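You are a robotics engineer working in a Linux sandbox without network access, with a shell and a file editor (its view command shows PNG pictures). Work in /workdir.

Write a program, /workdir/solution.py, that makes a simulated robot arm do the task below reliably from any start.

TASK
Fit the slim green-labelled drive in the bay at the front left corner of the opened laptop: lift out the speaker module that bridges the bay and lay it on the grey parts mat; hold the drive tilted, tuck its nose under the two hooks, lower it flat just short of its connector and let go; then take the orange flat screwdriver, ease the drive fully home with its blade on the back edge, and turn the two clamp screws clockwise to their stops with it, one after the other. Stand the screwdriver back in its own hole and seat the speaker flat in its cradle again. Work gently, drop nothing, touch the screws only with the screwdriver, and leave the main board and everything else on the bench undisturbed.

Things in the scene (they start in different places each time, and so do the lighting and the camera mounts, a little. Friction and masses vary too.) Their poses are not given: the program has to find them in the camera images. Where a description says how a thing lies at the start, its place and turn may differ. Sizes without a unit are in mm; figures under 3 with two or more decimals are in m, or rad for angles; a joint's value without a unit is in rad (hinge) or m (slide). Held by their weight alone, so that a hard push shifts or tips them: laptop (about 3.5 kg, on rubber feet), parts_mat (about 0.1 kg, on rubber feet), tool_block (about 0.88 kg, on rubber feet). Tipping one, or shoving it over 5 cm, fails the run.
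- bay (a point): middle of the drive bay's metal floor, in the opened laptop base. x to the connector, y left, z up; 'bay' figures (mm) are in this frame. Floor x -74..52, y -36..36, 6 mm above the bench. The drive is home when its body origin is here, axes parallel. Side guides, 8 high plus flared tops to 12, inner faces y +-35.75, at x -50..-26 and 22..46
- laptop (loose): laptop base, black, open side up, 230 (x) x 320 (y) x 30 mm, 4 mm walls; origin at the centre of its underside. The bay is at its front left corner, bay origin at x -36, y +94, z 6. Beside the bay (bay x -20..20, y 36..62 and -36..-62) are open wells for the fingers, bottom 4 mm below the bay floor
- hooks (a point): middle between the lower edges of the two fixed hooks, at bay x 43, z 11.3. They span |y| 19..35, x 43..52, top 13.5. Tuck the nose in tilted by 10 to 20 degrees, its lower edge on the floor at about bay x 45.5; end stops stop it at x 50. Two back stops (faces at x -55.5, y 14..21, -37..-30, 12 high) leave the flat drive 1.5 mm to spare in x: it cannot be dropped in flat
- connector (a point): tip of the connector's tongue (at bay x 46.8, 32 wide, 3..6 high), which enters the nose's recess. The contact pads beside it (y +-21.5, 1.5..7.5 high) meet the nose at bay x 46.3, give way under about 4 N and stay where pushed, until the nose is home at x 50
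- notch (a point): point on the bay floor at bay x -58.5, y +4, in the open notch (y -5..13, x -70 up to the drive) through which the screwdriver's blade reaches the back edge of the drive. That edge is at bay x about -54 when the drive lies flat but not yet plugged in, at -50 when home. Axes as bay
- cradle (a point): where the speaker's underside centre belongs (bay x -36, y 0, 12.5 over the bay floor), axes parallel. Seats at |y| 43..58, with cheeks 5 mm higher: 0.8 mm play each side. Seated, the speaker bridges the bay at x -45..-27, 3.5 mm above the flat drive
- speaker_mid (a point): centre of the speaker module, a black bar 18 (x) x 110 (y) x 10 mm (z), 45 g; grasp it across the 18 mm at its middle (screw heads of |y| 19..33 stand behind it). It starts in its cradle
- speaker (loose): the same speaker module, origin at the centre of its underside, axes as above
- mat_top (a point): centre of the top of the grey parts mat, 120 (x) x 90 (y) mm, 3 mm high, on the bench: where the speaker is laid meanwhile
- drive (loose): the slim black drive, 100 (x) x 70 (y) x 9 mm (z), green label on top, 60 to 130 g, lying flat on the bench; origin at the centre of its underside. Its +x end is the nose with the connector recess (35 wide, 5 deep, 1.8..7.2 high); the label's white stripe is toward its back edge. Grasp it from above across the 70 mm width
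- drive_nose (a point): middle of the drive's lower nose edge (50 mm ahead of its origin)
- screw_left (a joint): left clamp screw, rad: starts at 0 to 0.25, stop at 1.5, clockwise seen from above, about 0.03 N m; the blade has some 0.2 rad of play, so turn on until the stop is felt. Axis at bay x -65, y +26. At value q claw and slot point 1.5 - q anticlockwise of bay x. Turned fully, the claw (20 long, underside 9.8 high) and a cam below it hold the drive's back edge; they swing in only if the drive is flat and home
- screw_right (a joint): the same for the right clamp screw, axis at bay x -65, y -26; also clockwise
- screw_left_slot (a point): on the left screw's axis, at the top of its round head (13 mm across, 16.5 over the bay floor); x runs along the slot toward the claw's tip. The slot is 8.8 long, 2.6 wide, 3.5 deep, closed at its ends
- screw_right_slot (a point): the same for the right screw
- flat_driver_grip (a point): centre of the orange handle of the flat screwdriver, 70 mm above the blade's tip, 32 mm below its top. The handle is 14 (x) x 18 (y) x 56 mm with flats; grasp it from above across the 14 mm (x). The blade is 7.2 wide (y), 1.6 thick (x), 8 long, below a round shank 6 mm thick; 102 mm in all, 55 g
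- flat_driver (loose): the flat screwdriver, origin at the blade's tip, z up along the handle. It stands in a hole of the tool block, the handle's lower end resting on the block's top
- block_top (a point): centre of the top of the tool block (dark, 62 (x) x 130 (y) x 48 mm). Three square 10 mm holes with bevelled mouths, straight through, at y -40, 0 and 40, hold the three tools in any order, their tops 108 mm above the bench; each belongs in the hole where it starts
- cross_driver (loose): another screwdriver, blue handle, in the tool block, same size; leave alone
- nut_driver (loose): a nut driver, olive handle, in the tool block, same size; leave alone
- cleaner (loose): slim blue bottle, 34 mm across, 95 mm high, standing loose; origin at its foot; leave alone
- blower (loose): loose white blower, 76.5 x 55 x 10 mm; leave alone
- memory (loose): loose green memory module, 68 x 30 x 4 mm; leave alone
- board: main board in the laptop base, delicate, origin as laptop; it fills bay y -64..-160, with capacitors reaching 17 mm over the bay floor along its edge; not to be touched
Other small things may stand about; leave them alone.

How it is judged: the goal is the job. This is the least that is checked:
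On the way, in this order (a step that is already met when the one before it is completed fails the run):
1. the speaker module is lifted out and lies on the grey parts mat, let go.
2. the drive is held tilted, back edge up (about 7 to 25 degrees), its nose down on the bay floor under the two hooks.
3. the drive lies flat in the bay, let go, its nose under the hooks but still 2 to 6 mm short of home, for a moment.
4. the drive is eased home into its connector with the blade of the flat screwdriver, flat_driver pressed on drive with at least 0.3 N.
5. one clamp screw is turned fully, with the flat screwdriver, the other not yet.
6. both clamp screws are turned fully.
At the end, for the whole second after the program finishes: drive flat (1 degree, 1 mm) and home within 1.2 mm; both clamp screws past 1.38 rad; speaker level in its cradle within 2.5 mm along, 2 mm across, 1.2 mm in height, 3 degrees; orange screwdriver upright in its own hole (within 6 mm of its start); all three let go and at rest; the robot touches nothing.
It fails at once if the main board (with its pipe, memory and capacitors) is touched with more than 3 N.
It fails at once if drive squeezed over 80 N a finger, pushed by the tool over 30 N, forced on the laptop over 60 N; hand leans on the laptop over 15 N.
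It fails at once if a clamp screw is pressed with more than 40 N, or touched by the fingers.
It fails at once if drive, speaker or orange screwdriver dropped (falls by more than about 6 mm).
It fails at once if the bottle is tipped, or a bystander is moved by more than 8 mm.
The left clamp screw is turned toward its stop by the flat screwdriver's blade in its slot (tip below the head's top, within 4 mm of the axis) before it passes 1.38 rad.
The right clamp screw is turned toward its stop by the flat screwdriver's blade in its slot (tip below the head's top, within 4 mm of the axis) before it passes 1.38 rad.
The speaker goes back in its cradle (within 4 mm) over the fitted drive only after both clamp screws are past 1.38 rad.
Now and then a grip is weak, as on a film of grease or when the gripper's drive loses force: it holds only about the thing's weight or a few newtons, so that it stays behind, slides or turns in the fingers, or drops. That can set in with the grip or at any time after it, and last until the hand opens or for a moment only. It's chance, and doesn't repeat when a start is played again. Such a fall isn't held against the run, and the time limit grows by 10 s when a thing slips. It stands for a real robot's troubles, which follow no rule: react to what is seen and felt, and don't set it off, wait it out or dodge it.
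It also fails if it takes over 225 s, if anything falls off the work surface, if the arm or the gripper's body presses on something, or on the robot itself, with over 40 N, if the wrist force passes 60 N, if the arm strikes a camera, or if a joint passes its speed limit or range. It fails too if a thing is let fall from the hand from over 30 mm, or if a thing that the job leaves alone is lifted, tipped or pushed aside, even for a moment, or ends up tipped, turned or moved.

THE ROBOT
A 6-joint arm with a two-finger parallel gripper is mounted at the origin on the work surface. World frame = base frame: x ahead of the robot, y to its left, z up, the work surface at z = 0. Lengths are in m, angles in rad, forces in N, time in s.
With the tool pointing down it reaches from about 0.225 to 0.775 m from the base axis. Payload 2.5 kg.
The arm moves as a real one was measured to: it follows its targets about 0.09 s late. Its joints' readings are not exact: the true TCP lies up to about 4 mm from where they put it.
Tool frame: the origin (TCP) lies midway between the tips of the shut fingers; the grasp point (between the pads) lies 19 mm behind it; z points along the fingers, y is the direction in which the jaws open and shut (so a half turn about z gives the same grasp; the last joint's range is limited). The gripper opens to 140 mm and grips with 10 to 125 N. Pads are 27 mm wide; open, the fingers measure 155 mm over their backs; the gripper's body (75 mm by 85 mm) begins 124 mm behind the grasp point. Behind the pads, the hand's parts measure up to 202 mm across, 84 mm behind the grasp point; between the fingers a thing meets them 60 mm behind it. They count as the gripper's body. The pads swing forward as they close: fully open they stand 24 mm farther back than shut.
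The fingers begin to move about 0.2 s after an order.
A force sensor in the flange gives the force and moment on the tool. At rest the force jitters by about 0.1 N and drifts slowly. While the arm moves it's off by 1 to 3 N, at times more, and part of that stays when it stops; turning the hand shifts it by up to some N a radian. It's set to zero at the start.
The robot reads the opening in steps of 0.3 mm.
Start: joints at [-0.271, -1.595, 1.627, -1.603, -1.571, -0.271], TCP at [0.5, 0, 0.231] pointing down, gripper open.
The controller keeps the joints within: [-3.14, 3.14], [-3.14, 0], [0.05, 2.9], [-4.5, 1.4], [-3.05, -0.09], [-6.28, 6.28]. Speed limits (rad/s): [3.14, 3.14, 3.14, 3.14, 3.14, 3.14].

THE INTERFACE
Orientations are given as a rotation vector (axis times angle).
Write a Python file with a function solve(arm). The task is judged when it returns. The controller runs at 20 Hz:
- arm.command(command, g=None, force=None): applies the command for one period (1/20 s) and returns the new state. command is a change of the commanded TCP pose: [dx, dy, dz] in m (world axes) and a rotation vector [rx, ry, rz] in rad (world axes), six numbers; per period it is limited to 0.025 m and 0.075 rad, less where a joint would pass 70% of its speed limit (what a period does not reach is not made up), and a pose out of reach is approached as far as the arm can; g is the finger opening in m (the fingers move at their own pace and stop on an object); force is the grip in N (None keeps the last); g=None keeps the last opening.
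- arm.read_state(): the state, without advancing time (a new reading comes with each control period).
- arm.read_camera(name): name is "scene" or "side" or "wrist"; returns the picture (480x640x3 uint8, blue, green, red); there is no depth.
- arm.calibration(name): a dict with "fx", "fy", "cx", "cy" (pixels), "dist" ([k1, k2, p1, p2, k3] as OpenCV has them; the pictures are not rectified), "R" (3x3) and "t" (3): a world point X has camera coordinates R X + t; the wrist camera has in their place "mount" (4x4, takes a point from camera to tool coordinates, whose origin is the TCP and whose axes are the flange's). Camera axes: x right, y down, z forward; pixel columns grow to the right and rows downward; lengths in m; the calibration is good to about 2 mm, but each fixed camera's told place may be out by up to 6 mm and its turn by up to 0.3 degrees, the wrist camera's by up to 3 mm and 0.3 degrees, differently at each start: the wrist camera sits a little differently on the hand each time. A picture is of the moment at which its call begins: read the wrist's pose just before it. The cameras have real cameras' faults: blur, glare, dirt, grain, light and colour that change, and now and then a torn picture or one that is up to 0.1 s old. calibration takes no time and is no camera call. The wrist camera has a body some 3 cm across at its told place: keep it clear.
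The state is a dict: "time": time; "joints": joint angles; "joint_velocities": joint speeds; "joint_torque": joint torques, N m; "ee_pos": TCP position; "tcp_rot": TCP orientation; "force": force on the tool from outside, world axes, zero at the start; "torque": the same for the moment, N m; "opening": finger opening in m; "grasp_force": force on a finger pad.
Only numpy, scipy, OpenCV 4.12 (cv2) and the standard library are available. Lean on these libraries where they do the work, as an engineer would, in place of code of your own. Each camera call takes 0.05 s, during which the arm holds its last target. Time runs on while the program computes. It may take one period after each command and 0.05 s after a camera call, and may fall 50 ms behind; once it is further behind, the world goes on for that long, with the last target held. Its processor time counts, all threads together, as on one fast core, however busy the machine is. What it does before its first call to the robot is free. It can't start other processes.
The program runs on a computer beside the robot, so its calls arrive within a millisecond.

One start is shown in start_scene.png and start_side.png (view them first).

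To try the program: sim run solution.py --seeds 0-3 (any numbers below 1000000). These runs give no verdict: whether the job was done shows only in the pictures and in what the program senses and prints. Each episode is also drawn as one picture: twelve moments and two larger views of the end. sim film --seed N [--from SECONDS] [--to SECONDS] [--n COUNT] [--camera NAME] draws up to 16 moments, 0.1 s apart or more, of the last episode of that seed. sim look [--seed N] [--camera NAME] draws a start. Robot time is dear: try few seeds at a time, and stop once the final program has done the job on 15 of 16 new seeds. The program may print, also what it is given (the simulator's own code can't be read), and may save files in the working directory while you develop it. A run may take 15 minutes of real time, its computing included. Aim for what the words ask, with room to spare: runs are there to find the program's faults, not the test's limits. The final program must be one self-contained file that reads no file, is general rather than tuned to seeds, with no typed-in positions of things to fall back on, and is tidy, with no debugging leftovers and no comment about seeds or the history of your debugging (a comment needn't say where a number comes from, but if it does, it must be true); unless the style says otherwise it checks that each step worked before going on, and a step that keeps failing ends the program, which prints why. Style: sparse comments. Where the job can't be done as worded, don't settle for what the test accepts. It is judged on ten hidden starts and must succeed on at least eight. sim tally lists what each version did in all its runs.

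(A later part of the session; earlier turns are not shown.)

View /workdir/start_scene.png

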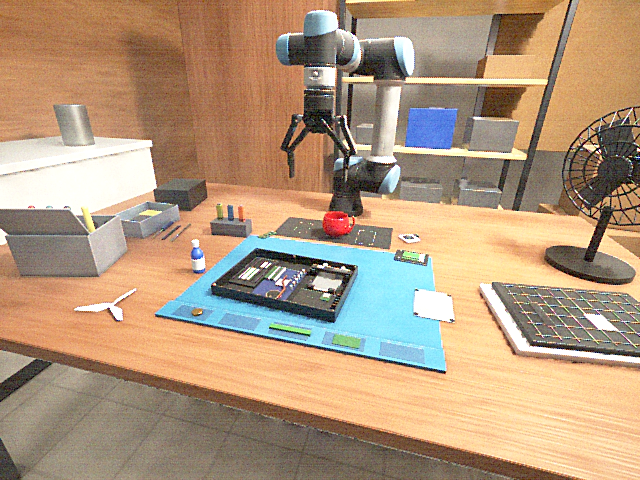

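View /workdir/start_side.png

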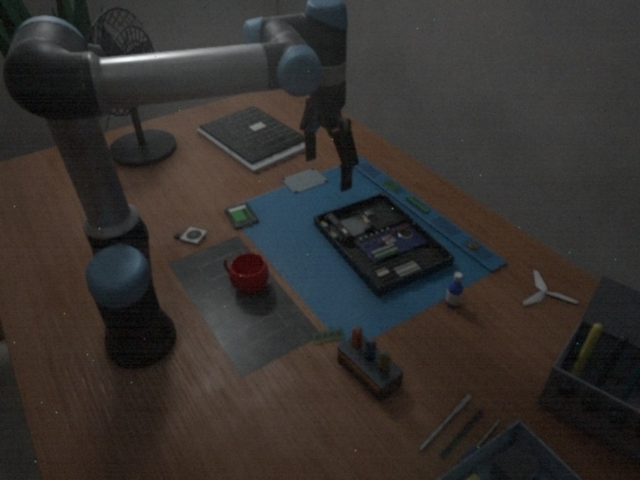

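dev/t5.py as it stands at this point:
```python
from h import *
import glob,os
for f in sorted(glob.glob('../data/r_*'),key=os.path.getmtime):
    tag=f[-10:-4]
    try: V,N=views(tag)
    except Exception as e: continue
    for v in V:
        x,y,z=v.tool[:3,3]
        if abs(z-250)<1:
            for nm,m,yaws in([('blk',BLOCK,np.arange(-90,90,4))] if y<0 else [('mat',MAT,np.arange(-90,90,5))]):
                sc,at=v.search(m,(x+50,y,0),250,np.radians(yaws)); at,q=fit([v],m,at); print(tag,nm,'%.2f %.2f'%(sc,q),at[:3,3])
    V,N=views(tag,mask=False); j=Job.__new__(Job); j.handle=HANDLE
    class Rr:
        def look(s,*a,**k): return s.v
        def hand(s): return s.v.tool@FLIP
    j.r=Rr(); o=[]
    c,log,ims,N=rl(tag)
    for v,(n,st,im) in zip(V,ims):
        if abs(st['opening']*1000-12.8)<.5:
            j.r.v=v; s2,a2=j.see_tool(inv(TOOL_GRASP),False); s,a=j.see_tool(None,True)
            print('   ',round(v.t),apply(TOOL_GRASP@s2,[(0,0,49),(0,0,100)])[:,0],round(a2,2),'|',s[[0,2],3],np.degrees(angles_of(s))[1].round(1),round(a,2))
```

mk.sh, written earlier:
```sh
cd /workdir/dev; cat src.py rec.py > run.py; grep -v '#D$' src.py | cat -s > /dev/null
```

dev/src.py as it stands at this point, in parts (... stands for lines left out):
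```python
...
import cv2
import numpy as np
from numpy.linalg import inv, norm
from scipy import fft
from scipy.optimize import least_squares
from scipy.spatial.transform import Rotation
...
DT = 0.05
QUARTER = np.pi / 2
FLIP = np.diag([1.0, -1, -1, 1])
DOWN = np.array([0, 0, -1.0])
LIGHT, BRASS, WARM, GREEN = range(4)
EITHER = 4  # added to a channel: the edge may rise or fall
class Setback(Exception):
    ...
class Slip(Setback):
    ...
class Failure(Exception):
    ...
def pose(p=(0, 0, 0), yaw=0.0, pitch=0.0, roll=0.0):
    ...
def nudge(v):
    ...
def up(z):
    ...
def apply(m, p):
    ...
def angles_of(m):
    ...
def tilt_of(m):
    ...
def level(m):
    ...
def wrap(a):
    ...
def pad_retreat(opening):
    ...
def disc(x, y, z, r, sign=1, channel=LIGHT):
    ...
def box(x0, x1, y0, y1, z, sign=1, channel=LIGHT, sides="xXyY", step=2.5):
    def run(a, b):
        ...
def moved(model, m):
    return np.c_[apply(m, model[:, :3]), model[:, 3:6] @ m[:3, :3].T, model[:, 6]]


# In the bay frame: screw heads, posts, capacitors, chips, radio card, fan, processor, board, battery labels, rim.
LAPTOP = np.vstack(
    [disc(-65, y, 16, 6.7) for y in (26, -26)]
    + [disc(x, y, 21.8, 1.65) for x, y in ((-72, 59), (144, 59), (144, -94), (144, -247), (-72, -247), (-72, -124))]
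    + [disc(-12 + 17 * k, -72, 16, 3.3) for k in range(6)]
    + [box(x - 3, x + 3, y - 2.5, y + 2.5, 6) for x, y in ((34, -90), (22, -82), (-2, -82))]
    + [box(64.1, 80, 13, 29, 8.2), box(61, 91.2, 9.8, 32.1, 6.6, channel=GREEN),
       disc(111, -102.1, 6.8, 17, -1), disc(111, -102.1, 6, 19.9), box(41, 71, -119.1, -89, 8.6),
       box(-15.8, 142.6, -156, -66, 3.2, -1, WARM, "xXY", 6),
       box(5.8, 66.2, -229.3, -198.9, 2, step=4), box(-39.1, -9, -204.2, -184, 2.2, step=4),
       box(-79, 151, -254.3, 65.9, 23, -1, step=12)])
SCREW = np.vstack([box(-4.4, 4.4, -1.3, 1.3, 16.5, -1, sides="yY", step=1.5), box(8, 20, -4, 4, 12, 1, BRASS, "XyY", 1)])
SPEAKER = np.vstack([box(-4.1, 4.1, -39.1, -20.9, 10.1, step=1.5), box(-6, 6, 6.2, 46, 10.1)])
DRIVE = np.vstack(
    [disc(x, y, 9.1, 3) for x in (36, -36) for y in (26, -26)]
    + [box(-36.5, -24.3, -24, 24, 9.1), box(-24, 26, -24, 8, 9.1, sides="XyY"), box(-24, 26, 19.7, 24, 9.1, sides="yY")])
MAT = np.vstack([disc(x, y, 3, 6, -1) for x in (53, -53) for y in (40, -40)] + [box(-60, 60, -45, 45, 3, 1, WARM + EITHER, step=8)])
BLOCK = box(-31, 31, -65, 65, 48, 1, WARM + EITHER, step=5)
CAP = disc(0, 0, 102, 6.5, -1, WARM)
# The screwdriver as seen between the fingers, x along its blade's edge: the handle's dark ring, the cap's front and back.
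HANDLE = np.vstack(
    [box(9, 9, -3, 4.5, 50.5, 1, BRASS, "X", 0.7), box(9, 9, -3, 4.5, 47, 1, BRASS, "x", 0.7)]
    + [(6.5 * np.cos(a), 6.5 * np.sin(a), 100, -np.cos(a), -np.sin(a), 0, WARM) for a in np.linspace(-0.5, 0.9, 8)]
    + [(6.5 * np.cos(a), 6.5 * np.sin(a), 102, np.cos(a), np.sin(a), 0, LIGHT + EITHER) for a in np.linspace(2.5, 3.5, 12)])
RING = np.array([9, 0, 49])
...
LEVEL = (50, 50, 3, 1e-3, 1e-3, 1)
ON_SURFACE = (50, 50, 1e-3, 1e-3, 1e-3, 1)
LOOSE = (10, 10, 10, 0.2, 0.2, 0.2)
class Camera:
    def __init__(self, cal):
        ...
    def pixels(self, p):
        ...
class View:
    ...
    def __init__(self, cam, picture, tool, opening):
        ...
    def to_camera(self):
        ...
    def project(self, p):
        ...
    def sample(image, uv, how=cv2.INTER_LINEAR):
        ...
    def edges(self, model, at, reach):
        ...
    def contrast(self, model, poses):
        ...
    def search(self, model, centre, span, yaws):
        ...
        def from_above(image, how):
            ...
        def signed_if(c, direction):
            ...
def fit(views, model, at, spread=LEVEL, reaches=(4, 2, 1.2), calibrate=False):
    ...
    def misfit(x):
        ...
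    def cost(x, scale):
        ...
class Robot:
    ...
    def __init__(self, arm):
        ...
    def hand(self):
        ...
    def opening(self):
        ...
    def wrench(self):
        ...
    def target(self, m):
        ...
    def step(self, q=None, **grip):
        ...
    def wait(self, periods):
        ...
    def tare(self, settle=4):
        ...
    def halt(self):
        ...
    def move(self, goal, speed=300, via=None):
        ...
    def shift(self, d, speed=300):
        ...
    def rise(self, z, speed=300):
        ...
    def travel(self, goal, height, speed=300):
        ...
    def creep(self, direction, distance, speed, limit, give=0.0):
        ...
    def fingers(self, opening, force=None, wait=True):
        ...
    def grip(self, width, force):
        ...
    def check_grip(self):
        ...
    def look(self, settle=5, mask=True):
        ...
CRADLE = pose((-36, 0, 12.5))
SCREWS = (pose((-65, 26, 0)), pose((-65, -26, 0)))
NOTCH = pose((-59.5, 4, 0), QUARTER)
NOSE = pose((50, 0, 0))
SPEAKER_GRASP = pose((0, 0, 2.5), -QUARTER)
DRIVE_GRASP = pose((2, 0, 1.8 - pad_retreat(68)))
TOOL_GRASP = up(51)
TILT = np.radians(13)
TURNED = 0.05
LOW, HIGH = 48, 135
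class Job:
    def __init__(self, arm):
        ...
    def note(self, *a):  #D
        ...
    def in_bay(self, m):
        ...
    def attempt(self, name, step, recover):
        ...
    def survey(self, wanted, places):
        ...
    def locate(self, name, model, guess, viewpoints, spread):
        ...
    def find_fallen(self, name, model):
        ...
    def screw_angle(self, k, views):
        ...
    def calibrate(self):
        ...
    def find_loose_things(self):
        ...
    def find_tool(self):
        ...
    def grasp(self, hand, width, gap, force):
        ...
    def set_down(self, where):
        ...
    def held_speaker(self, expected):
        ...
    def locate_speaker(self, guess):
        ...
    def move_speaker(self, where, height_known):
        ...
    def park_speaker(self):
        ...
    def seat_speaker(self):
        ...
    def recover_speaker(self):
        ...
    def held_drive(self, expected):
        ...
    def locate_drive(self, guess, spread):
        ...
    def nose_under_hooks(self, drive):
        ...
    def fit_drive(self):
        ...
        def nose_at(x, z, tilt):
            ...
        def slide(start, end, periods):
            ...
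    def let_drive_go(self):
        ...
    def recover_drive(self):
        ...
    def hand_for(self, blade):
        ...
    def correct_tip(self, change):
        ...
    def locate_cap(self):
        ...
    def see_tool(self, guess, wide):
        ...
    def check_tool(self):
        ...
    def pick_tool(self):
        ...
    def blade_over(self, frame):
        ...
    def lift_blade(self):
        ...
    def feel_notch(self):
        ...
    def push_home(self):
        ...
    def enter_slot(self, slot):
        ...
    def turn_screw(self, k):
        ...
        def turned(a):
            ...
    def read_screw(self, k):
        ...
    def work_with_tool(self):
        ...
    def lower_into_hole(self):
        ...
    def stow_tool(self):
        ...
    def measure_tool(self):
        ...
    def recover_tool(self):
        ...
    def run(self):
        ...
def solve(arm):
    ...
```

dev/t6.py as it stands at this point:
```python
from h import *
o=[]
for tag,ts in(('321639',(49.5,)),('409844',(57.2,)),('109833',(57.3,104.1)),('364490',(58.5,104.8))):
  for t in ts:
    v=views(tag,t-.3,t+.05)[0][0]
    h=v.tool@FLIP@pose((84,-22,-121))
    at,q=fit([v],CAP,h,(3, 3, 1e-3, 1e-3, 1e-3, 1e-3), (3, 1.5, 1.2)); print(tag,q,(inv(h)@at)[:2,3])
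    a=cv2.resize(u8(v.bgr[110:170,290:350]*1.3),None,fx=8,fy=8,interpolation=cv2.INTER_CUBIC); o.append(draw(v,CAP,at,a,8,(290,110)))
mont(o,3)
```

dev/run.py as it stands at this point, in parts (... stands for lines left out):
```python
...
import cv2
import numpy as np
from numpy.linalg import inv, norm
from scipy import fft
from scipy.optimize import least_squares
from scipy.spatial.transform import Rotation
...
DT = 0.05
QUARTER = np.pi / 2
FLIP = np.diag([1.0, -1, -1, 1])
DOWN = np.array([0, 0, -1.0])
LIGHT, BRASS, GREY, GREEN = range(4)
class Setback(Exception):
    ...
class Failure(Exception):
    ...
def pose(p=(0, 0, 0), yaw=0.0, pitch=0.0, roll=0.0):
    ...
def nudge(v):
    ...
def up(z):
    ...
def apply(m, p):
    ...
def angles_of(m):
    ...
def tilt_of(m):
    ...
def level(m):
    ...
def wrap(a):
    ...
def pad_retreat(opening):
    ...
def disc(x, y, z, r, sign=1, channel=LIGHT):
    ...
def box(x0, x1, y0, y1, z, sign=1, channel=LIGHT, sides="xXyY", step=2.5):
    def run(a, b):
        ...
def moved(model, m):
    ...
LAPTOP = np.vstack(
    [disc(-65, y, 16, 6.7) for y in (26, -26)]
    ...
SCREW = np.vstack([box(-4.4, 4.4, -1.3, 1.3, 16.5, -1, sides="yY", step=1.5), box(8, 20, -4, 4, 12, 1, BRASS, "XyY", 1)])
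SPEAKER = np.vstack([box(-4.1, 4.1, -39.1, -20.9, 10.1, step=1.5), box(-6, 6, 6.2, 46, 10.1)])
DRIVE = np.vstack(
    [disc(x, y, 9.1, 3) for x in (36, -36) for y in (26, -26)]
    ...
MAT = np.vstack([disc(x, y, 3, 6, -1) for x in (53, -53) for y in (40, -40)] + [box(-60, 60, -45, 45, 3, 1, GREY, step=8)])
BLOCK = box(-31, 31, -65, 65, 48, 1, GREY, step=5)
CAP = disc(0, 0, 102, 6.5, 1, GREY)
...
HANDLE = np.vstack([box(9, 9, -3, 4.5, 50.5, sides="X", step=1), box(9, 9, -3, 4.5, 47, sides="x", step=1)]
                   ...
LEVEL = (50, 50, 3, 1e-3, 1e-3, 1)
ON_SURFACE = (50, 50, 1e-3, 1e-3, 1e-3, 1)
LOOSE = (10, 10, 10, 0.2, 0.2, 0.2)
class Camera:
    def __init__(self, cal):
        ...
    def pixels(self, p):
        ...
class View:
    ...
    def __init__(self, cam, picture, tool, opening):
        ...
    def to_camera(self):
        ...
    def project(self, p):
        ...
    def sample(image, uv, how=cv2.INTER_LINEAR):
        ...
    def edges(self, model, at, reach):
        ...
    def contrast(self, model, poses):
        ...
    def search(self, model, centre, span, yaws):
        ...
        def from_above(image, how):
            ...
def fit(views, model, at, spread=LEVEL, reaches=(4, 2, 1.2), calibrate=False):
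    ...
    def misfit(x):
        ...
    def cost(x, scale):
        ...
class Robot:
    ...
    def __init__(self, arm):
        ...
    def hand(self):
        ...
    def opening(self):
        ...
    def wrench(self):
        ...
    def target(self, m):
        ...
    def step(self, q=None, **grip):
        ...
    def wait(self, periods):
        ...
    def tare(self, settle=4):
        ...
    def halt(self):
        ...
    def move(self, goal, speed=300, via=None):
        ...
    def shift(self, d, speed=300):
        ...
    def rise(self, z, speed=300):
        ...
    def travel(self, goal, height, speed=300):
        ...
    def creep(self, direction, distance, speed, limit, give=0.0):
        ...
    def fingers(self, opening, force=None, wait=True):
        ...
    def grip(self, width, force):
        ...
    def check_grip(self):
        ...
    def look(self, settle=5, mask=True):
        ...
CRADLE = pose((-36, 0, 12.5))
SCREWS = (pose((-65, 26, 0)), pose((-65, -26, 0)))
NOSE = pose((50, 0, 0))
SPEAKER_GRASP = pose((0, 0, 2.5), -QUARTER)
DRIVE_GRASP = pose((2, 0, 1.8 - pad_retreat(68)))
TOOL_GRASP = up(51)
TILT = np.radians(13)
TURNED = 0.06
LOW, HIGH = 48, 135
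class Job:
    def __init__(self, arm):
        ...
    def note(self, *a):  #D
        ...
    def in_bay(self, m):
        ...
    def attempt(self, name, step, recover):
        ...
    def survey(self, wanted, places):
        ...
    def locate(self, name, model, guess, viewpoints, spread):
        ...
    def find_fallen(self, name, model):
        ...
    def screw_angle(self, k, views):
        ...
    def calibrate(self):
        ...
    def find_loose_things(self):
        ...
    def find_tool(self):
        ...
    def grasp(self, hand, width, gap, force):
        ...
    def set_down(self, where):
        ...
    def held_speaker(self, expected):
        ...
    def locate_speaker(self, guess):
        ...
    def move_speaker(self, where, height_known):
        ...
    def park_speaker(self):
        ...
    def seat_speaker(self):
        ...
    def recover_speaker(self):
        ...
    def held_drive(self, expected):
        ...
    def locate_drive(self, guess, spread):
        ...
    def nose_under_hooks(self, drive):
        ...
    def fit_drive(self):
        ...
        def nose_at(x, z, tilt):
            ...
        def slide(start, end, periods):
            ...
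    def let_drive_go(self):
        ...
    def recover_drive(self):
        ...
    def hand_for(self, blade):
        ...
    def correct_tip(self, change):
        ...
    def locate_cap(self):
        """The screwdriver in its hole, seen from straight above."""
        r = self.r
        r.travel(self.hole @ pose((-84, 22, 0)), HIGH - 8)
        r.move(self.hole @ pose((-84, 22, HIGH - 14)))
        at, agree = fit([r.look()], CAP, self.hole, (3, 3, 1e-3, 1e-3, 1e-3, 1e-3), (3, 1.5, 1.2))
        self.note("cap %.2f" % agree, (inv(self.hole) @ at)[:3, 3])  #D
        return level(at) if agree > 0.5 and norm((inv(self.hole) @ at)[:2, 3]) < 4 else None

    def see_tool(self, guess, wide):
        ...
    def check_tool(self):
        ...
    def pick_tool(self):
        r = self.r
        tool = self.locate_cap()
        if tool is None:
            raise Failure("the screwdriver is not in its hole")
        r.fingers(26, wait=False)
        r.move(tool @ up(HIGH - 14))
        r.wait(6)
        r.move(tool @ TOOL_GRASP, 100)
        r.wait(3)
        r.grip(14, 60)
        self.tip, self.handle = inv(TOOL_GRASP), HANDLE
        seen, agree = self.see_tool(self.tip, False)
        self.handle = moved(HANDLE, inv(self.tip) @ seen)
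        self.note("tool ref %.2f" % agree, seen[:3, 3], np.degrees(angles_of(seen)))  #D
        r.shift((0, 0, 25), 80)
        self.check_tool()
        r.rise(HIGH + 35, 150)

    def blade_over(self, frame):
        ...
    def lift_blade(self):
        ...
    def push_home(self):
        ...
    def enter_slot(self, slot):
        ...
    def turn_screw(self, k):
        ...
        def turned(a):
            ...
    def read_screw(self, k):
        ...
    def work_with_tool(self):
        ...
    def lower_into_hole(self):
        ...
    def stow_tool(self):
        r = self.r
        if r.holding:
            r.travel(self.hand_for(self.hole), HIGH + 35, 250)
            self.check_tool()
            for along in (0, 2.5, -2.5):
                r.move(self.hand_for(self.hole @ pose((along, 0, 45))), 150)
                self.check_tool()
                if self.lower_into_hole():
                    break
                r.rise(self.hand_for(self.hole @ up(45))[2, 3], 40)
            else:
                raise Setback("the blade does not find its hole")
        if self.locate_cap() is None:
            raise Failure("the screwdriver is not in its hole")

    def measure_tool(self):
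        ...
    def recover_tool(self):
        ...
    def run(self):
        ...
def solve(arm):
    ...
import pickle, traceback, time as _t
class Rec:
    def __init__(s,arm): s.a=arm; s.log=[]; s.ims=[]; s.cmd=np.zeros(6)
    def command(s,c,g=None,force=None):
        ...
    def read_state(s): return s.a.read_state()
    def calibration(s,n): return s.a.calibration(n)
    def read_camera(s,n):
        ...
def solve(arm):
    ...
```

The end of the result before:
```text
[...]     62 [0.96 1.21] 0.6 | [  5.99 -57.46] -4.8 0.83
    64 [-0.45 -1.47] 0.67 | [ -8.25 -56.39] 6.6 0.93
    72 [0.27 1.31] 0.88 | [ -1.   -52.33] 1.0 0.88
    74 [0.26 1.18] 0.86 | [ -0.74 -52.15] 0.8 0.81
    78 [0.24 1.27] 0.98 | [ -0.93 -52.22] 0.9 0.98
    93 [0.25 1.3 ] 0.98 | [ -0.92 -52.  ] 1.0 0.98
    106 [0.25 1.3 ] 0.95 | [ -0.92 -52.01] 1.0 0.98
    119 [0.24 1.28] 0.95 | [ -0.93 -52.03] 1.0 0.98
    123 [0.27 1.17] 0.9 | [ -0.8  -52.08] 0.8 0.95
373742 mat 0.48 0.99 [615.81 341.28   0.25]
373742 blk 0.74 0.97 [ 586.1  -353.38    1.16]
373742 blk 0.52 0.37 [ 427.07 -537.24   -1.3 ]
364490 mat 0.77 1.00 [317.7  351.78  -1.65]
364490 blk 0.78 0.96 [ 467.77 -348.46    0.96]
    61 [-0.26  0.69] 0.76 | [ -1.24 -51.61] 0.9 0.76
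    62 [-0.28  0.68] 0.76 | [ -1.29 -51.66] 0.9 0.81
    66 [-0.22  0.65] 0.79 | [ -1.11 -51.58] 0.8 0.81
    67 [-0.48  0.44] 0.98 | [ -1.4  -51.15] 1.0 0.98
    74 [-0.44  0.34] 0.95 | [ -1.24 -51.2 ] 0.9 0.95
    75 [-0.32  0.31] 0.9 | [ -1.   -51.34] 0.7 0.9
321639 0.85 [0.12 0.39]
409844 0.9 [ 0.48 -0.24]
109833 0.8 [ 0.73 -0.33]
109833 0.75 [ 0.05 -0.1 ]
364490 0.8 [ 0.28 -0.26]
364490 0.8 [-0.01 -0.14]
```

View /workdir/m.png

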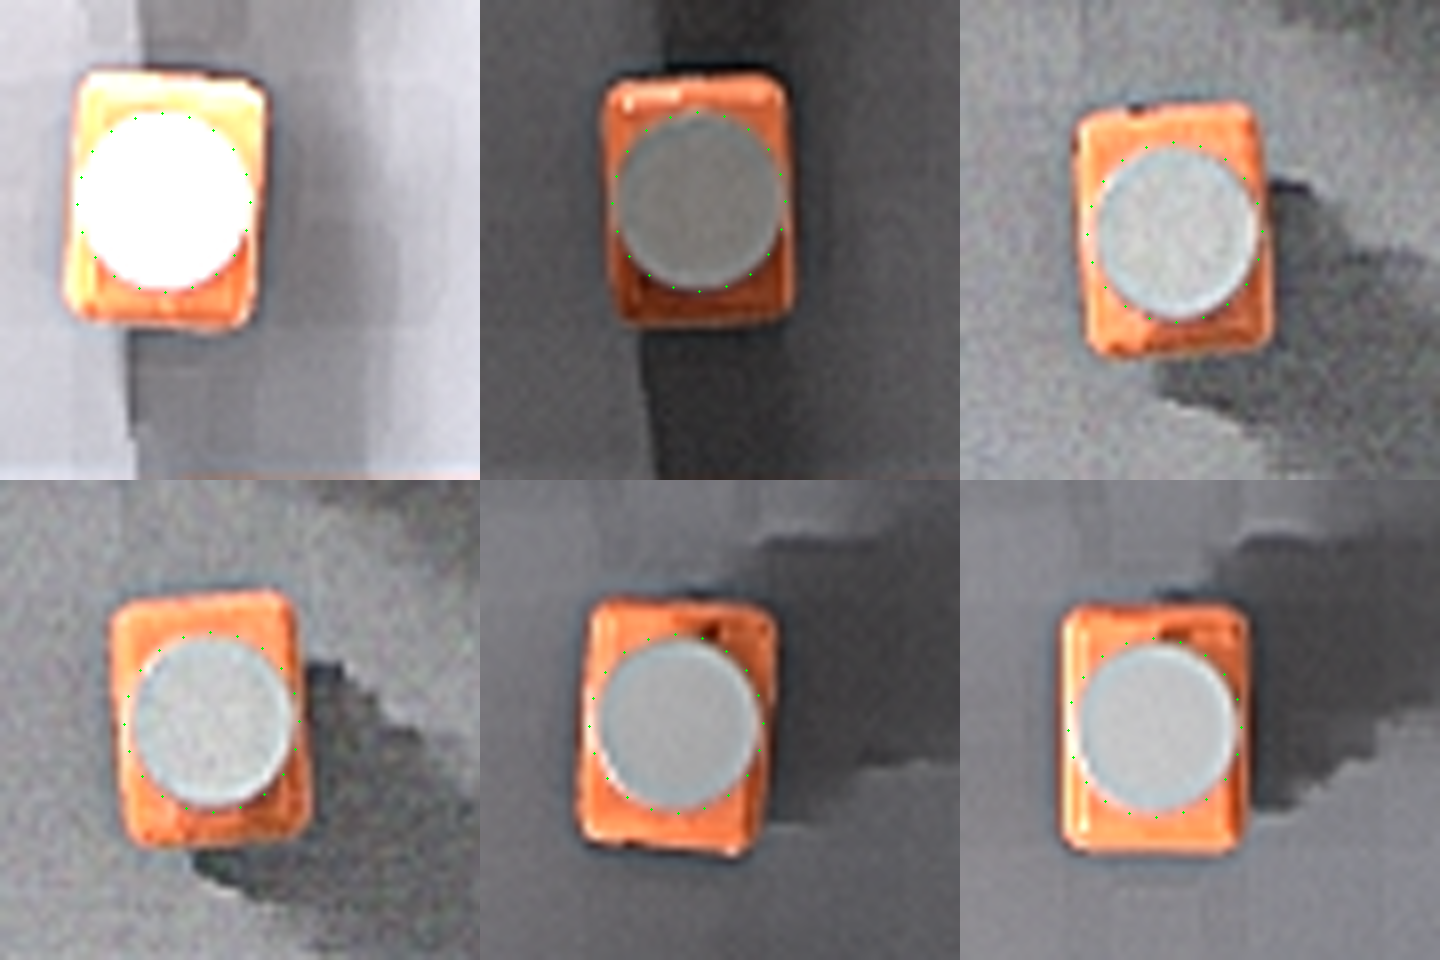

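```bash
cd /workdir/dev; python3 - <<'E'
exec(open('ed.py').read())
R("CAP = disc(0, 0, 102, 6.5, -1, WARM)","CAP = np.vstack([disc(0, 0, 102, 6, -1, WARM), box(-9, 9, -7, 7, 97.5, 1, WARM, step=3)])")
R("(6.5 * np.cos(a), 6.5 * np.sin(a), 100,","(6 * np.cos(a), 6 * np.sin(a), 99,")
R("(6.5 * np.cos(a), 6.5 * np.sin(a), 102,","(6 * np.cos(a), 6 * np.sin(a), 102,")
R("(3, 3, 1e-3, 1e-3, 1e-3, 1e-3), (3, 1.5, 1.2))\n        self.note(\"cap","(3, 3, 1e-3, 1e-3, 1e-3, 0.1), (3, 1.5, 1.2))\n        self.note(\"cap")
R("        return level(at) if agree > 0.5 and norm((inv(self.hole) @ at)[:2, 3]) < 4 else None",
"""        off = (inv(self.hole) @ at)[:3, 3]
        if agree < 0.5 or norm(off) > 4:
            raise Failure("the screwdriver is not in its hole")
        return self.hole @ pose(off)""")
R('''        tool = self.locate_cap()
        if tool is None:
            raise Failure("the screwdriver is not in its hole")
''','''        tool = self.locate_cap()
''')
R('''        if self.locate_cap() is None:
            raise Failure("the screwdriver is not in its hole")
''','''        self.locate_cap()
''')
save()
E
sed -i 's/1e-3, 1e-3, 1e-3, 1e-3)/1e-3, 1e-3, 1e-3, .1)/' t6.py; python3 t6.py;  python3 t5.py | grep -A8 "blk" | cut -c1-70 | awk 'NR%2'; sh mk.sh; cd ..; sim run dev/run.py --seeds 5,7,9,10 > o.txt; cat o.txt
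```

```text
321639 0.775 [0.34 0.35]
409844 0.625 [ 0.57 -0.29]
109833 0.95 [ 0.77 -0.31]
109833 0.925 [ 0.11 -0.05]
364490 0.875 [ 0.22 -0.23]
364490 0.925 [-0.05 -0.09]
039413 blk 0.80 0.99 [ 455.33 -338.8     0.25]
    54 [-0.63 -0.42] 0.95 | [ -0.61 -49.92] 0.4 1.0
    65 [-0.7  -0.45] 0.83 | [ -0.51 -49.42] 0.4 0.86
    89 [-0.69 -0.44] 0.79 | [ -0.59 -49.59] 0.4 0.81
321639 blk 0.86 1.00 [ 532.77 -426.12    1.07]
    60 [ 0.72 -1.81] 0.71 | [ -2.61 -44.43] 2.1 0.81
    64 [-0.41 -2.07] 0.71 | [ -7.6 -54.4] 6.6 0.88
    74 [0.29 0.63] 0.74 | [ -0.08 -51.34] 0.3 0.74
    93 [0.27 0.77] 0.81 | [ -0.27 -51.53] 0.4 0.79
373742 blk 0.74 0.97 [ 586.1  -353.38    1.16]
364490 mat 0.77 1.00 [317.7  351.78  -1.65]
    61 [-0.24  0.25] 0.9 | [ -0.68 -50.77] 0.6 0.9
    66 [-0.2   0.21] 0.9 | [ -0.53 -50.64] 0.5 0.93
    74 [-0.44  0.19] 0.88 | [ -0.88 -50.01] 0.9 0.88
    76 [-0.21  0.27] 0.95 | [ -0.64 -50.75] 0.6 0.95
--
    60 [-0.31  0.24] 0.9 | [ -0.85 -51.08] 0.6 0.9
    65 [-0.37  0.1 ] 0.95 | [ -0.82 -50.93] 0.5 0.95
    73 [-0.42  0.12] 0.93 | [ -0.87 -50.5 ] 0.7 0.93
    75 [-0.36  0.16] 0.95 | [ -0.8  -50.72] 0.6 0.95
--
    60 [-0.2   0.75] 0.81 | [ -1.07 -50.54] 1.2 0.81
    65 [-0.22  0.09] 0.81 | [ -0.41 -50.11] 0.5 0.81
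    73 [-0.24  0.32] 0.81 | [ -0.67 -50.35] 0.7 0.81
    75 [-0.23  0.19] 0.83 | [ -0.51 -50.18] 0.6 0.83
seed 5: ran (124.3 s, 0.8 s of it while the program computed)
  peaks (forces smoothed over 0.04 s; joint_speed as a share of its limit): {'wrist_N': 9.94, 'joint_speed': 0.52}
  printed:
    0.5 laptop 0.62 0.91 [550.69  52.09   7.04]
    8.1 calibrated 0.91 [548.42  53.06   6.67] [-2.56  0.82 -0.16] [ 3.38 -4.49]
    8.1 screw 0 1.00 1.359
    8.1 screw 1 0.99 1.436
    11.9 floor 0.31
    14.9 drive 0.76 0.97 [531.52 365.31   0.75]
    14.9 parts mat 0.73 0.99 [369.7  319.08  -0.89]
    18.4 speaker 1.00 (array([-0.05, -0.1 ,  0.  ]), array([ 0.08, -0.  ,  0.  ]))
    22.0 held speaker 1.00 [-0.18 -0.2  -0.  ]
    26.2 held speaker 0.94 [ 0.06 -0.01  0.  ]
    27.6 down 2.08
    29.2 speaker 0.95 (array([ 0.33,  0.01, -0.  ]), array([-0.45, -0.  , -0.  ]))
     29.2 s  laying the speaker on the mat: done
    33.4 drive 0.97 (array([ 0.69, -0.79, -0.66]), array([-0.  , -0.01,  0.  ]))
    37.0 held drive 0.99 [0.48 0.2  0.25] [-0.24 -0.37  0.02]
    40.7 held drive 0.98 [ 0.12  0.25 -0.22] [-0.19  0.07  0.05]
    41.6 held drive 0.96 [ 0.01  0.26 -0.34] [-0.17 -0.03  0.08]
    44.1 held drive 0.95 [-0.01  0.28 -0.44] [-0.17 -0.15  0.1 ]
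    44.1 nose on floor -0.13
    45.2 tucked [-2.82  0.62  1.14  0.05  1.02 -0.01]
    45.6 held drive 0.96 [ 0.01  0.27 -0.31] [-0.19 -0.09  0.12]
    47.6 flat True [-0.84  0.68  1.98 -0.    0.41  0.  ]
    49.7 drive 0.98 (array([ 0.24, -0.29, -0.04]), array([ 0.27, -0.82,  0.  ]))
     49.7 s  laying the drive in the bay: done
    53.0 tool block 0.67 0.95 [ 469.15 -425.08    0.78]
    54.3 block 0.99 orange [ 0.09 -0.03  0.02]
    56.7 cap 0.65 [ 0.62 -0.32  0.  ]
    59.8 tool ref 0.81 [ -1.08  -0.01 -50.99] [ 0.    0.79 -0.01]
    60.6 tool 0.76 [-0.16 -0.12]
    65.0 tool 0.81 [-0.08 -0.61]
    66.1 tool 0.79 [-0.12 -0.42]
    69.0 tip -0.45
    72.4 pushed [-49.85   4.12   1.93] [-7.53  0.4   2.48  0.22  3.    0.01]
    73.6 tool 0.86 [-0.13 -0.25]
    74.4 drive 0.97 [-0.03 -0.63 -0.  ]
    75.3 tool 0.83 [-0.11 -0.5 ]
    77.5 slot 0 0 12.81 [-1.49  0.11  4.38  0.1   0.44  0.01]
    81.4 turned -0.60 [-72, -71, -54, -58, -58, -62, -35, -57, -73, -53, -63, -58, -74, -79, -72, -62, -79, -77, -86, -55, -69, -86, -65, -70, -42, -45, -57, -38, -32]
    82.8 tool 0.93 [-0.11 -0.49]
    83.4 screw 0 1.00 -0.002
    85.4 tool 0.79 [-0.11 -0.56]
    87.5 slot 0 0 12.93 [-0.63 -0.02  3.5   0.1   0.32  0.02]
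    91.8 turned -0.68 [-62, -47, -65, -27, -55, -69, -56, -74, -61, -67, -71, -68, -69, -65, -84, -77, -54, -63, -79, -71, -61, -54, -82, -62, -53, -69, -59, -72, -53, -69, -57, -41, -49, -60, -59]
    93.3 tool 0.95 [-0.19 -0.47]
    93.9 screw 1 1.00 -0.026
     93.9 s  easing the drive home and clamping it: done
    98.1 tool 0.76 [ 0.01 -1.18]
    99.2 tool 0.81 [-0.01 -0.09]
    103.2 in hole [-0.09 -0.02  0.5 ]
    105.5 cap 0.68 [0.12 0.01 0.  ]
    105.5 s  standing the screwdriver back: done
    111.5 speaker 0.96 (array([ 0.03, -0.01, -0.  ]), array([-0., -0., -0.]))
    115.1 held speaker 0.94 [-0.08 -0.05 -0.  ]
    119.3 held speaker 1.00 [-0.09 -0.04 -0.  ]
    121.1 down 0.19
    122.7 speaker 1.00 (array([ 0.39,  0.24, -0.  ]), array([-0.25, -0.  , -0.  ]))
    122.7 s  seating the speaker: done
    tag 409844
seed 7: ran (119.37 s, 0.72 s of it while the program computed)
  peaks (forces smoothed over 0.04 s; joint_speed as a share of its limit): {'wrist_N': 9.7, 'joint_speed': 0.46}
  printed:
    0.5 laptop 0.60 0.91 [501.4   80.8    8.53]
    8.1 calibrated 0.90 [503.13  80.88   8.48] [-1.25  2.96 -0.03] [ 4.02 -2.85]
    8.1 screw 0 0.97 1.455
    8.1 screw 1 0.94 1.349
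    12.3 floor -1.46
    15.3 drive 0.75 0.98 [483.26 240.02   0.56]
    15.3 parts mat 0.48 0.99 [615.84 341.28   0.25]
    18.8 speaker 1.00 (array([-0.1 , -0.08, -0.  ]), array([-0.13, -0.  , -0.  ]))
    22.4 held speaker 1.00 [-0.18 -0.23 -0.  ]
    25.8 held speaker 1.00 [-0.1  -0.05 -0.  ]
    27.5 down 0.74
    29.1 speaker 0.99 (array([ 0.21, -0.12, -0.  ]), array([-0.19, -0.  , -0.01]))
     29.1 s  laying the speaker on the mat: done
    31.1 drive 0.98 (array([-0.07, -0.59, -0.68]), array([ 0.03, -0.01,  0.01]))
    34.8 held drive 0.99 [ 0.2   0.05 -0.12] [-0.22 -0.57  0.03]
    36.9 held drive 0.97 [ 0.26 -0.    0.13] [-0.24 -0.41  0.05]
    37.8 held drive 0.98 [0.25 0.01 0.07] [-0.24 -0.59  0.08]
    40.3 held drive 0.97 [0.26 0.02 0.05] [-0.22 -0.78  0.11]
    40.3 nose on floor 0.09
    41.3 tucked [-1.55  0.24  0.27  0.01  0.45 -0.  ]
    41.7 held drive 0.99 [0.23 0.02 0.04] [-0.24 -0.67  0.13]
    43.8 flat True [ 0.25  0.49  1.26 -0.01  0.38  0.  ]
    45.8 drive 0.97 (array([ 0.14, -0.12, -0.01]), array([ 0.18, -0.79,  0.  ]))
     45.8 s  laying the drive in the bay: done
    49.2 tool block 0.77 0.99 [ 586.33 -353.3     0.73]
    50.7 block 0.74 orange [ 0.06 -0.08 -0.04]
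    53.0 cap 0.70 [0.64 0.77 0.  ]
    56.1 tool ref 0.93 [ -0.48   0.   -51.  ] [-0.    0.45  0.  ]
    56.9 tool 0.90 [-0.02 -0.02]
    62.0 tool 1.00 [-0.06 -0.15]
    63.0 tool 0.93 [-0.12 -0.08]
    65.7 tip 0.61
    69.1 pushed [-49.95   4.02   1.89] [-8.25  0.11  1.8   0.07  3.2   0.01]
    70.3 tool 0.88 [-0.1  -0.08]
    71.1 drive 0.96 [ 0.  -0.2 -0. ]
    72.0 tool 1.00 [-0.04 -0.12]
    74.2 slot 0 0 12.96 [-0.28  0.44  4.11  0.01  0.34  0.01]
    78.1 turned -0.60 [7, 2, 24, 20, 21, 18, -10, 14, -6, 1, 23, -9, 9, 0, -2, 20, 3, 20, 9, 6, 16, 11, 15, 19, 22, 33, 23, 30, 27]
    79.5 tool 0.83 [-0.01 -0.21]
    80.2 screw 0 1.00 0.010
    82.0 tool 0.93 [-0.07 -0.07]
    84.1 slot 0 0 13.08 [-1.07 -0.45  4.    0.03  0.26  0.02]
    87.8 turned -0.56 [12, 25, 19, 15, 7, 12, 0, 7, 16, 1, 1, 8, 22, 8, 13, 21, 21, 6, 14, 17, 15, 30, 43, 21, 28, 24]
    89.2 tool 0.83 [-0.04 -0.12]
    89.8 screw 1 1.00 -0.021
     89.8 s  easing the drive home and clamping it: done
    94.7 tool 0.90 [-0.   -0.02]
    95.8 tool 0.90 [-0.02 -0.02]
    99.9 in hole [-0.05 -0.02 -0.51]
    102.2 cap 0.70 [0.05 0.12 0.  ]
    102.2 s  standing the screwdriver back: done
    107.5 speaker 0.99 (array([ 0.02,  0.01, -0.  ]), array([-0.02, -0.  , -0.01]))
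    111.1 held speaker 0.94 [-0.25  0.18 -0.  ]
    114.5 held speaker 0.97 [ 0.04  0.04 -0.  ]
    116.2 down 0.16
    117.8 speaker 0.96 (array([ 0.5 ,  0.09, -0.  ]), array([-0.33, -0.  , -0.01]))
    117.8 s  seating the speaker: done
    tag 373742
seed 9: ran (154.35 s, 1.15 s of it while the program computed)
  peaks (forces smoothed over 0.04 s; joint_speed as a share of its limit): {'wrist_N': 17.33, 'joint_speed': 0.45}
  printed:
    0.5 laptop 0.53 0.90 [567.34 137.62   8.95]
    8.3 calibrated 0.91 [567.42 139.43   8.81] [-0.31  0.76 -0.07] [ 3.16 -3.53]
    8.3 screw 0 1.00 1.404
    8.3 screw 1 1.00 1.447
    12.6 floor -1.85
    15.5 drive 0.75 0.98 [545.08 380.28   1.02]
    15.5 parts mat 0.76 1.00 [336.39 390.52  -0.19]
    18.8 speaker 1.00 (array([-0.16, -0.03, -0.  ]), array([ 0.15, -0.  , -0.01]))
    22.4 held speaker 1.00 [-0.22 -0.2  -0.  ]
    27.0 held speaker 0.92 [ 0.06 -0.02  0.  ]
    28.5 down 1.28
    30.1 speaker 1.00 (array([ 0.39,  0.01, -0.  ]), array([-0.54, -0.  , -0.01]))
     30.1 s  laying the speaker on the mat: done
    34.6 drive 0.98 (array([ 1.36, -0.17, -0.88]), array([-0.14, -0.01,  0.  ]))
    38.2 held drive 0.99 [0.43 0.15 0.07] [-0.21 -0.2   0.03]
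    42.5 held drive 0.97 [ 0.09  0.2  -0.37] [-0.18 -0.05  0.05]
    43.4 held drive 0.97 [ 0.06  0.2  -0.4 ] [-0.17 -0.15  0.07]
    45.8 held drive 0.97 [ 0.09  0.21 -0.37] [-0.18 -0.24  0.09]
    45.8 nose on floor 0.03
    46.9 tucked [-3.64 -0.33  0.71 -0.08  0.91  0.  ]
    47.3 held drive 0.98 [ 0.06  0.2  -0.39] [-0.17 -0.21  0.11]
    49.3 flat True [-0.15  0.19  1.61 -0.03  0.42 -0.  ]
    51.4 drive 0.97 (array([ 0.19, -0.24, -0.02]), array([ 0.22, -0.75,  0.01]))
     51.4 s  laying the drive in the bay: done
    55.1 tool block 0.75 0.97 [ 533.14 -313.78    0.12]
    56.4 block 1.00 orange [ 0.1  -0.02  0.01]
    58.8 cap 0.80 [0.38 0.07 0.  ]
    61.8 tool ref 0.81 [ -1.21   0.   -50.99] [-0.    1.06  0.  ]
    62.6 tool 0.81 [ 0.01 -0.69]
    67.0 tool 0.83 [-0.   -0.69]
    68.1 tool 0.81 [-0.03 -0.5 ]
    71.1 tip -0.62
    74.5 pushed [-49.86   4.09   1.92] [-7.52 -0.79  1.13 -0.15  2.96  0.01]
    75.7 tool 0.83 [-0.04 -0.35]
    76.5 drive 0.99 [-0.05 -0.51 -0.  ]
    77.4 tool 0.83 [-0.03 -0.63]
    79.5 slot 0 0 12.94 [-1.13  0.39  3.36 -0.    0.29 -0.  ]
    83.2 turned -0.53 [71, 95, 80, 92, 94, 92, 87, 81, 95, 94, 103, 96, 95, 107, 101, 99, 105, 110, 113, 110, 123, 129, 99]
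    84.5 tool 0.95 [-0.06 -0.64]
    85.2 screw 0 1.00 0.002
    87.2 tool 0.83 [-0.03 -0.67]
    89.3 slot 0 0 12.95 [-0.44  0.03  4.01  0.02  0.32 -0.  ]
    93.0 turned -0.52 [85, 87, 106, 76, 96, 97, 95, 80, 84, 93, 93, 87, 84, 84, 85, 94, 100, 87, 103, 130, 130, 109]
    94.3 tool 0.95 [-0.1  -0.66]
    95.0 screw 1 1.00 -0.020
     95.0 s  easing the drive home and clamping it: done
    99.2 tool 0.81 [ 0.01 -0.71]
    100.2 tool 0.81 [ 0.01 -0.7 ]
    104.2 in hole [-0.06 -0.03  0.67]
    106.5 cap 0.82 [0.14 0.14 0.  ]
    106.5 s  standing the screwdriver back: done
    112.7 speaker 1.00 (array([ 0.01, -0.  , -0.  ]), array([ 0.01, -0.  , -0.01]))
    116.3 held speaker 1.00 [-0.11 -0.05 -0.  ]
    120.8 held speaker 0.94 [-0.74 -1.49 -0.  ]
    121.6 down 6.14
    122.2 down 6.23
    123.0 down 6.17
    123.2 s  seating the speaker: the speaker does not go down into its cradle
    140.0 fallen 0.94 [-213.74  265.15   -4.15] [91.73  5.13 -0.9 ]
    144.9 held speaker 0.95 [-0.36  0.12 -0.  ]
    149.5 held speaker 1.00 [-0.1  -0.04  0.  ]
    151.2 down 0.55
    152.8 speaker 1.00 (array([ 0.68,  0.16, -0.  ]), array([-0.07, -0.  , -0.01]))
    152.8 s  seating the speaker: done
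    tag 240819
seed 10: ran (118.61 s, 0.81 s of it while the program computed)
  peaks (forces smoothed over 0.04 s; joint_speed as a share of its limit): {'wrist_N': 9.02, 'joint_speed': 0.52}
  printed:
    0.5 laptop 0.60 0.88 [530.17 125.12   6.71]
    8.1 calibrated 0.91 [532.78 123.02   6.47] [ 1.03  3.3  -0.11] [ 3.8  -2.48]
    8.1 screw 0 1.00 1.339
    8.1 screw 1 1.00 1.397
    11.8 floor 0.52
    14.8 drive 0.79 0.98 [415.64 285.94   1.02]
    14.8 parts mat 0.61 1.00 [606.88 337.37   0.57]
    18.3 speaker 1.00 (array([-0.22,  0.05, -0.  ]), array([ 0.1 , -0.  , -0.01]))
    21.9 held speaker 1.00 [-0.36 -0.25 -0.  ]
    25.1 held speaker 1.00 [0.05 0.06 0.  ]
    26.8 down 0.44
    28.4 speaker 0.86 (array([ 0.32, -0.04, -0.  ]), array([-0.33, -0.  , -0.01]))
     28.4 s  laying the speaker on the mat: done
    31.7 drive 0.98 (array([ 0.26,  0.71, -0.69]), array([-0.03, -0.  ,  0.  ]))
    35.4 held drive 0.99 [ 0.53  0.01 -0.12] [-0.19 -0.27  0.03]
    38.7 held drive 0.80 [ 0.5  -0.03 -0.23] [-0.31 -0.54  0.03]
    39.6 held drive 0.95 [ 0.26 -0.03 -0.18] [-0.23 -0.03  0.05]
    42.1 held drive 0.95 [ 0.29 -0.04 -0.16] [-0.22 -0.15  0.07]
    42.1 nose on floor 0.05
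    43.1 tucked [-2.07  0.04  0.7   0.06  0.53 -0.02]
    43.5 held drive 0.95 [ 0.25 -0.03 -0.17] [-0.22 -0.07  0.09]
    45.6 flat True [ 0.4  -0.12  1.84  0.08  0.39  0.01]
    47.6 drive 0.94 (array([ 0.16, -0.04,  0.22]), array([ 0.2 , -0.61,  0.01]))
     47.6 s  laying the drive in the bay: done
    51.2 tool block 0.73 0.96 [ 403.84 -265.55    0.07]
    52.6 block 0.99 orange [ 0.11 -0.05  0.01]
    55.0 cap 0.93 [0.52 0.21 0.  ]
    58.0 tool ref 0.98 [ -0.58   0.   -51.  ] [-0.    0.23  0.  ]
    58.9 tool 0.98 [-0.02 -0.02]
    62.8 tool 0.98 [-0.11 -0.01]
    63.8 tool 0.93 [-0.14 -0.07]
    66.8 tip -0.65
    70.2 pushed [-49.8    4.05   1.94] [-7.13  0.09  1.52  0.22  2.72 -0.01]
    71.4 tool 0.95 [-0.16  0.07]
    72.2 drive 0.82 [ 0.02 -0.07  0.  ]
    73.1 tool 0.95 [-0.09  0.05]
    75.2 slot 0 0 12.92 [ 0.01  0.02  3.32 -0.01  0.2   0.02]
    78.9 turned -0.55 [52, 28, 44, 41, 45, 71, 53, 9, 14, 17, 23, 45, 23, 22, 44, 22, 24, 46, 39, 35, 52, 58, 51, 55, 55]
    80.3 tool 0.95 [-0.11  0.11]
    80.9 screw 0 0.93 0.009
    82.9 tool 0.95 [-0.14  0.12]
    85.0 slot 0 0 12.94 [-0.32  0.04  3.78  0.01  0.23  0.01]
    88.8 turned -0.58 [26, 50, 38, 27, 23, 14, 19, 20, 25, 33, 46, 38, 1, 3, -15, 3, 25, 45, 37, 57, 31, 25, 30, 62, 45, 53, 40]
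    90.2 tool 0.95 [-0.18  0.16]
    90.9 screw 1 1.00 -0.003
     90.9 s  easing the drive home and clamping it: done
    94.6 tool 0.83 [-0.07  0.17]
    95.6 tool 0.98 [-0.03  0.02]
    99.6 in hole [-0.11 -0.02  0.69]
    101.9 cap 0.88 [0.05 0.38 0.  ]
    101.9 s  standing the screwdriver back: done
    106.8 speaker 0.83 (array([ 0.  ,  0.01, -0.  ]), array([-0.01,  0.  , -0.01]))
    110.4 held speaker 1.00 [-0.23  0.1  -0.  ]
    113.6 held speaker 1.00 [-0.1  -0.11 -0.  ]
    115.4 down 0.16
    117.0 speaker 1.00 (array([ 0.32,  0.07, -0.  ]), array([-0.07, -0.  , -0.01]))
    117.0 s  seating the speaker: done
    tag 251974
seed 5 drawn, picture: /workdir/pics/film_20_5.png
seed 7 drawn, picture: /workdir/pics/film_20_7.png
seed 9 drawn, picture: /workdir/pics/film_20_9.png
seed 10 drawn, picture: /workdir/pics/film_20_10.png
4 run
```

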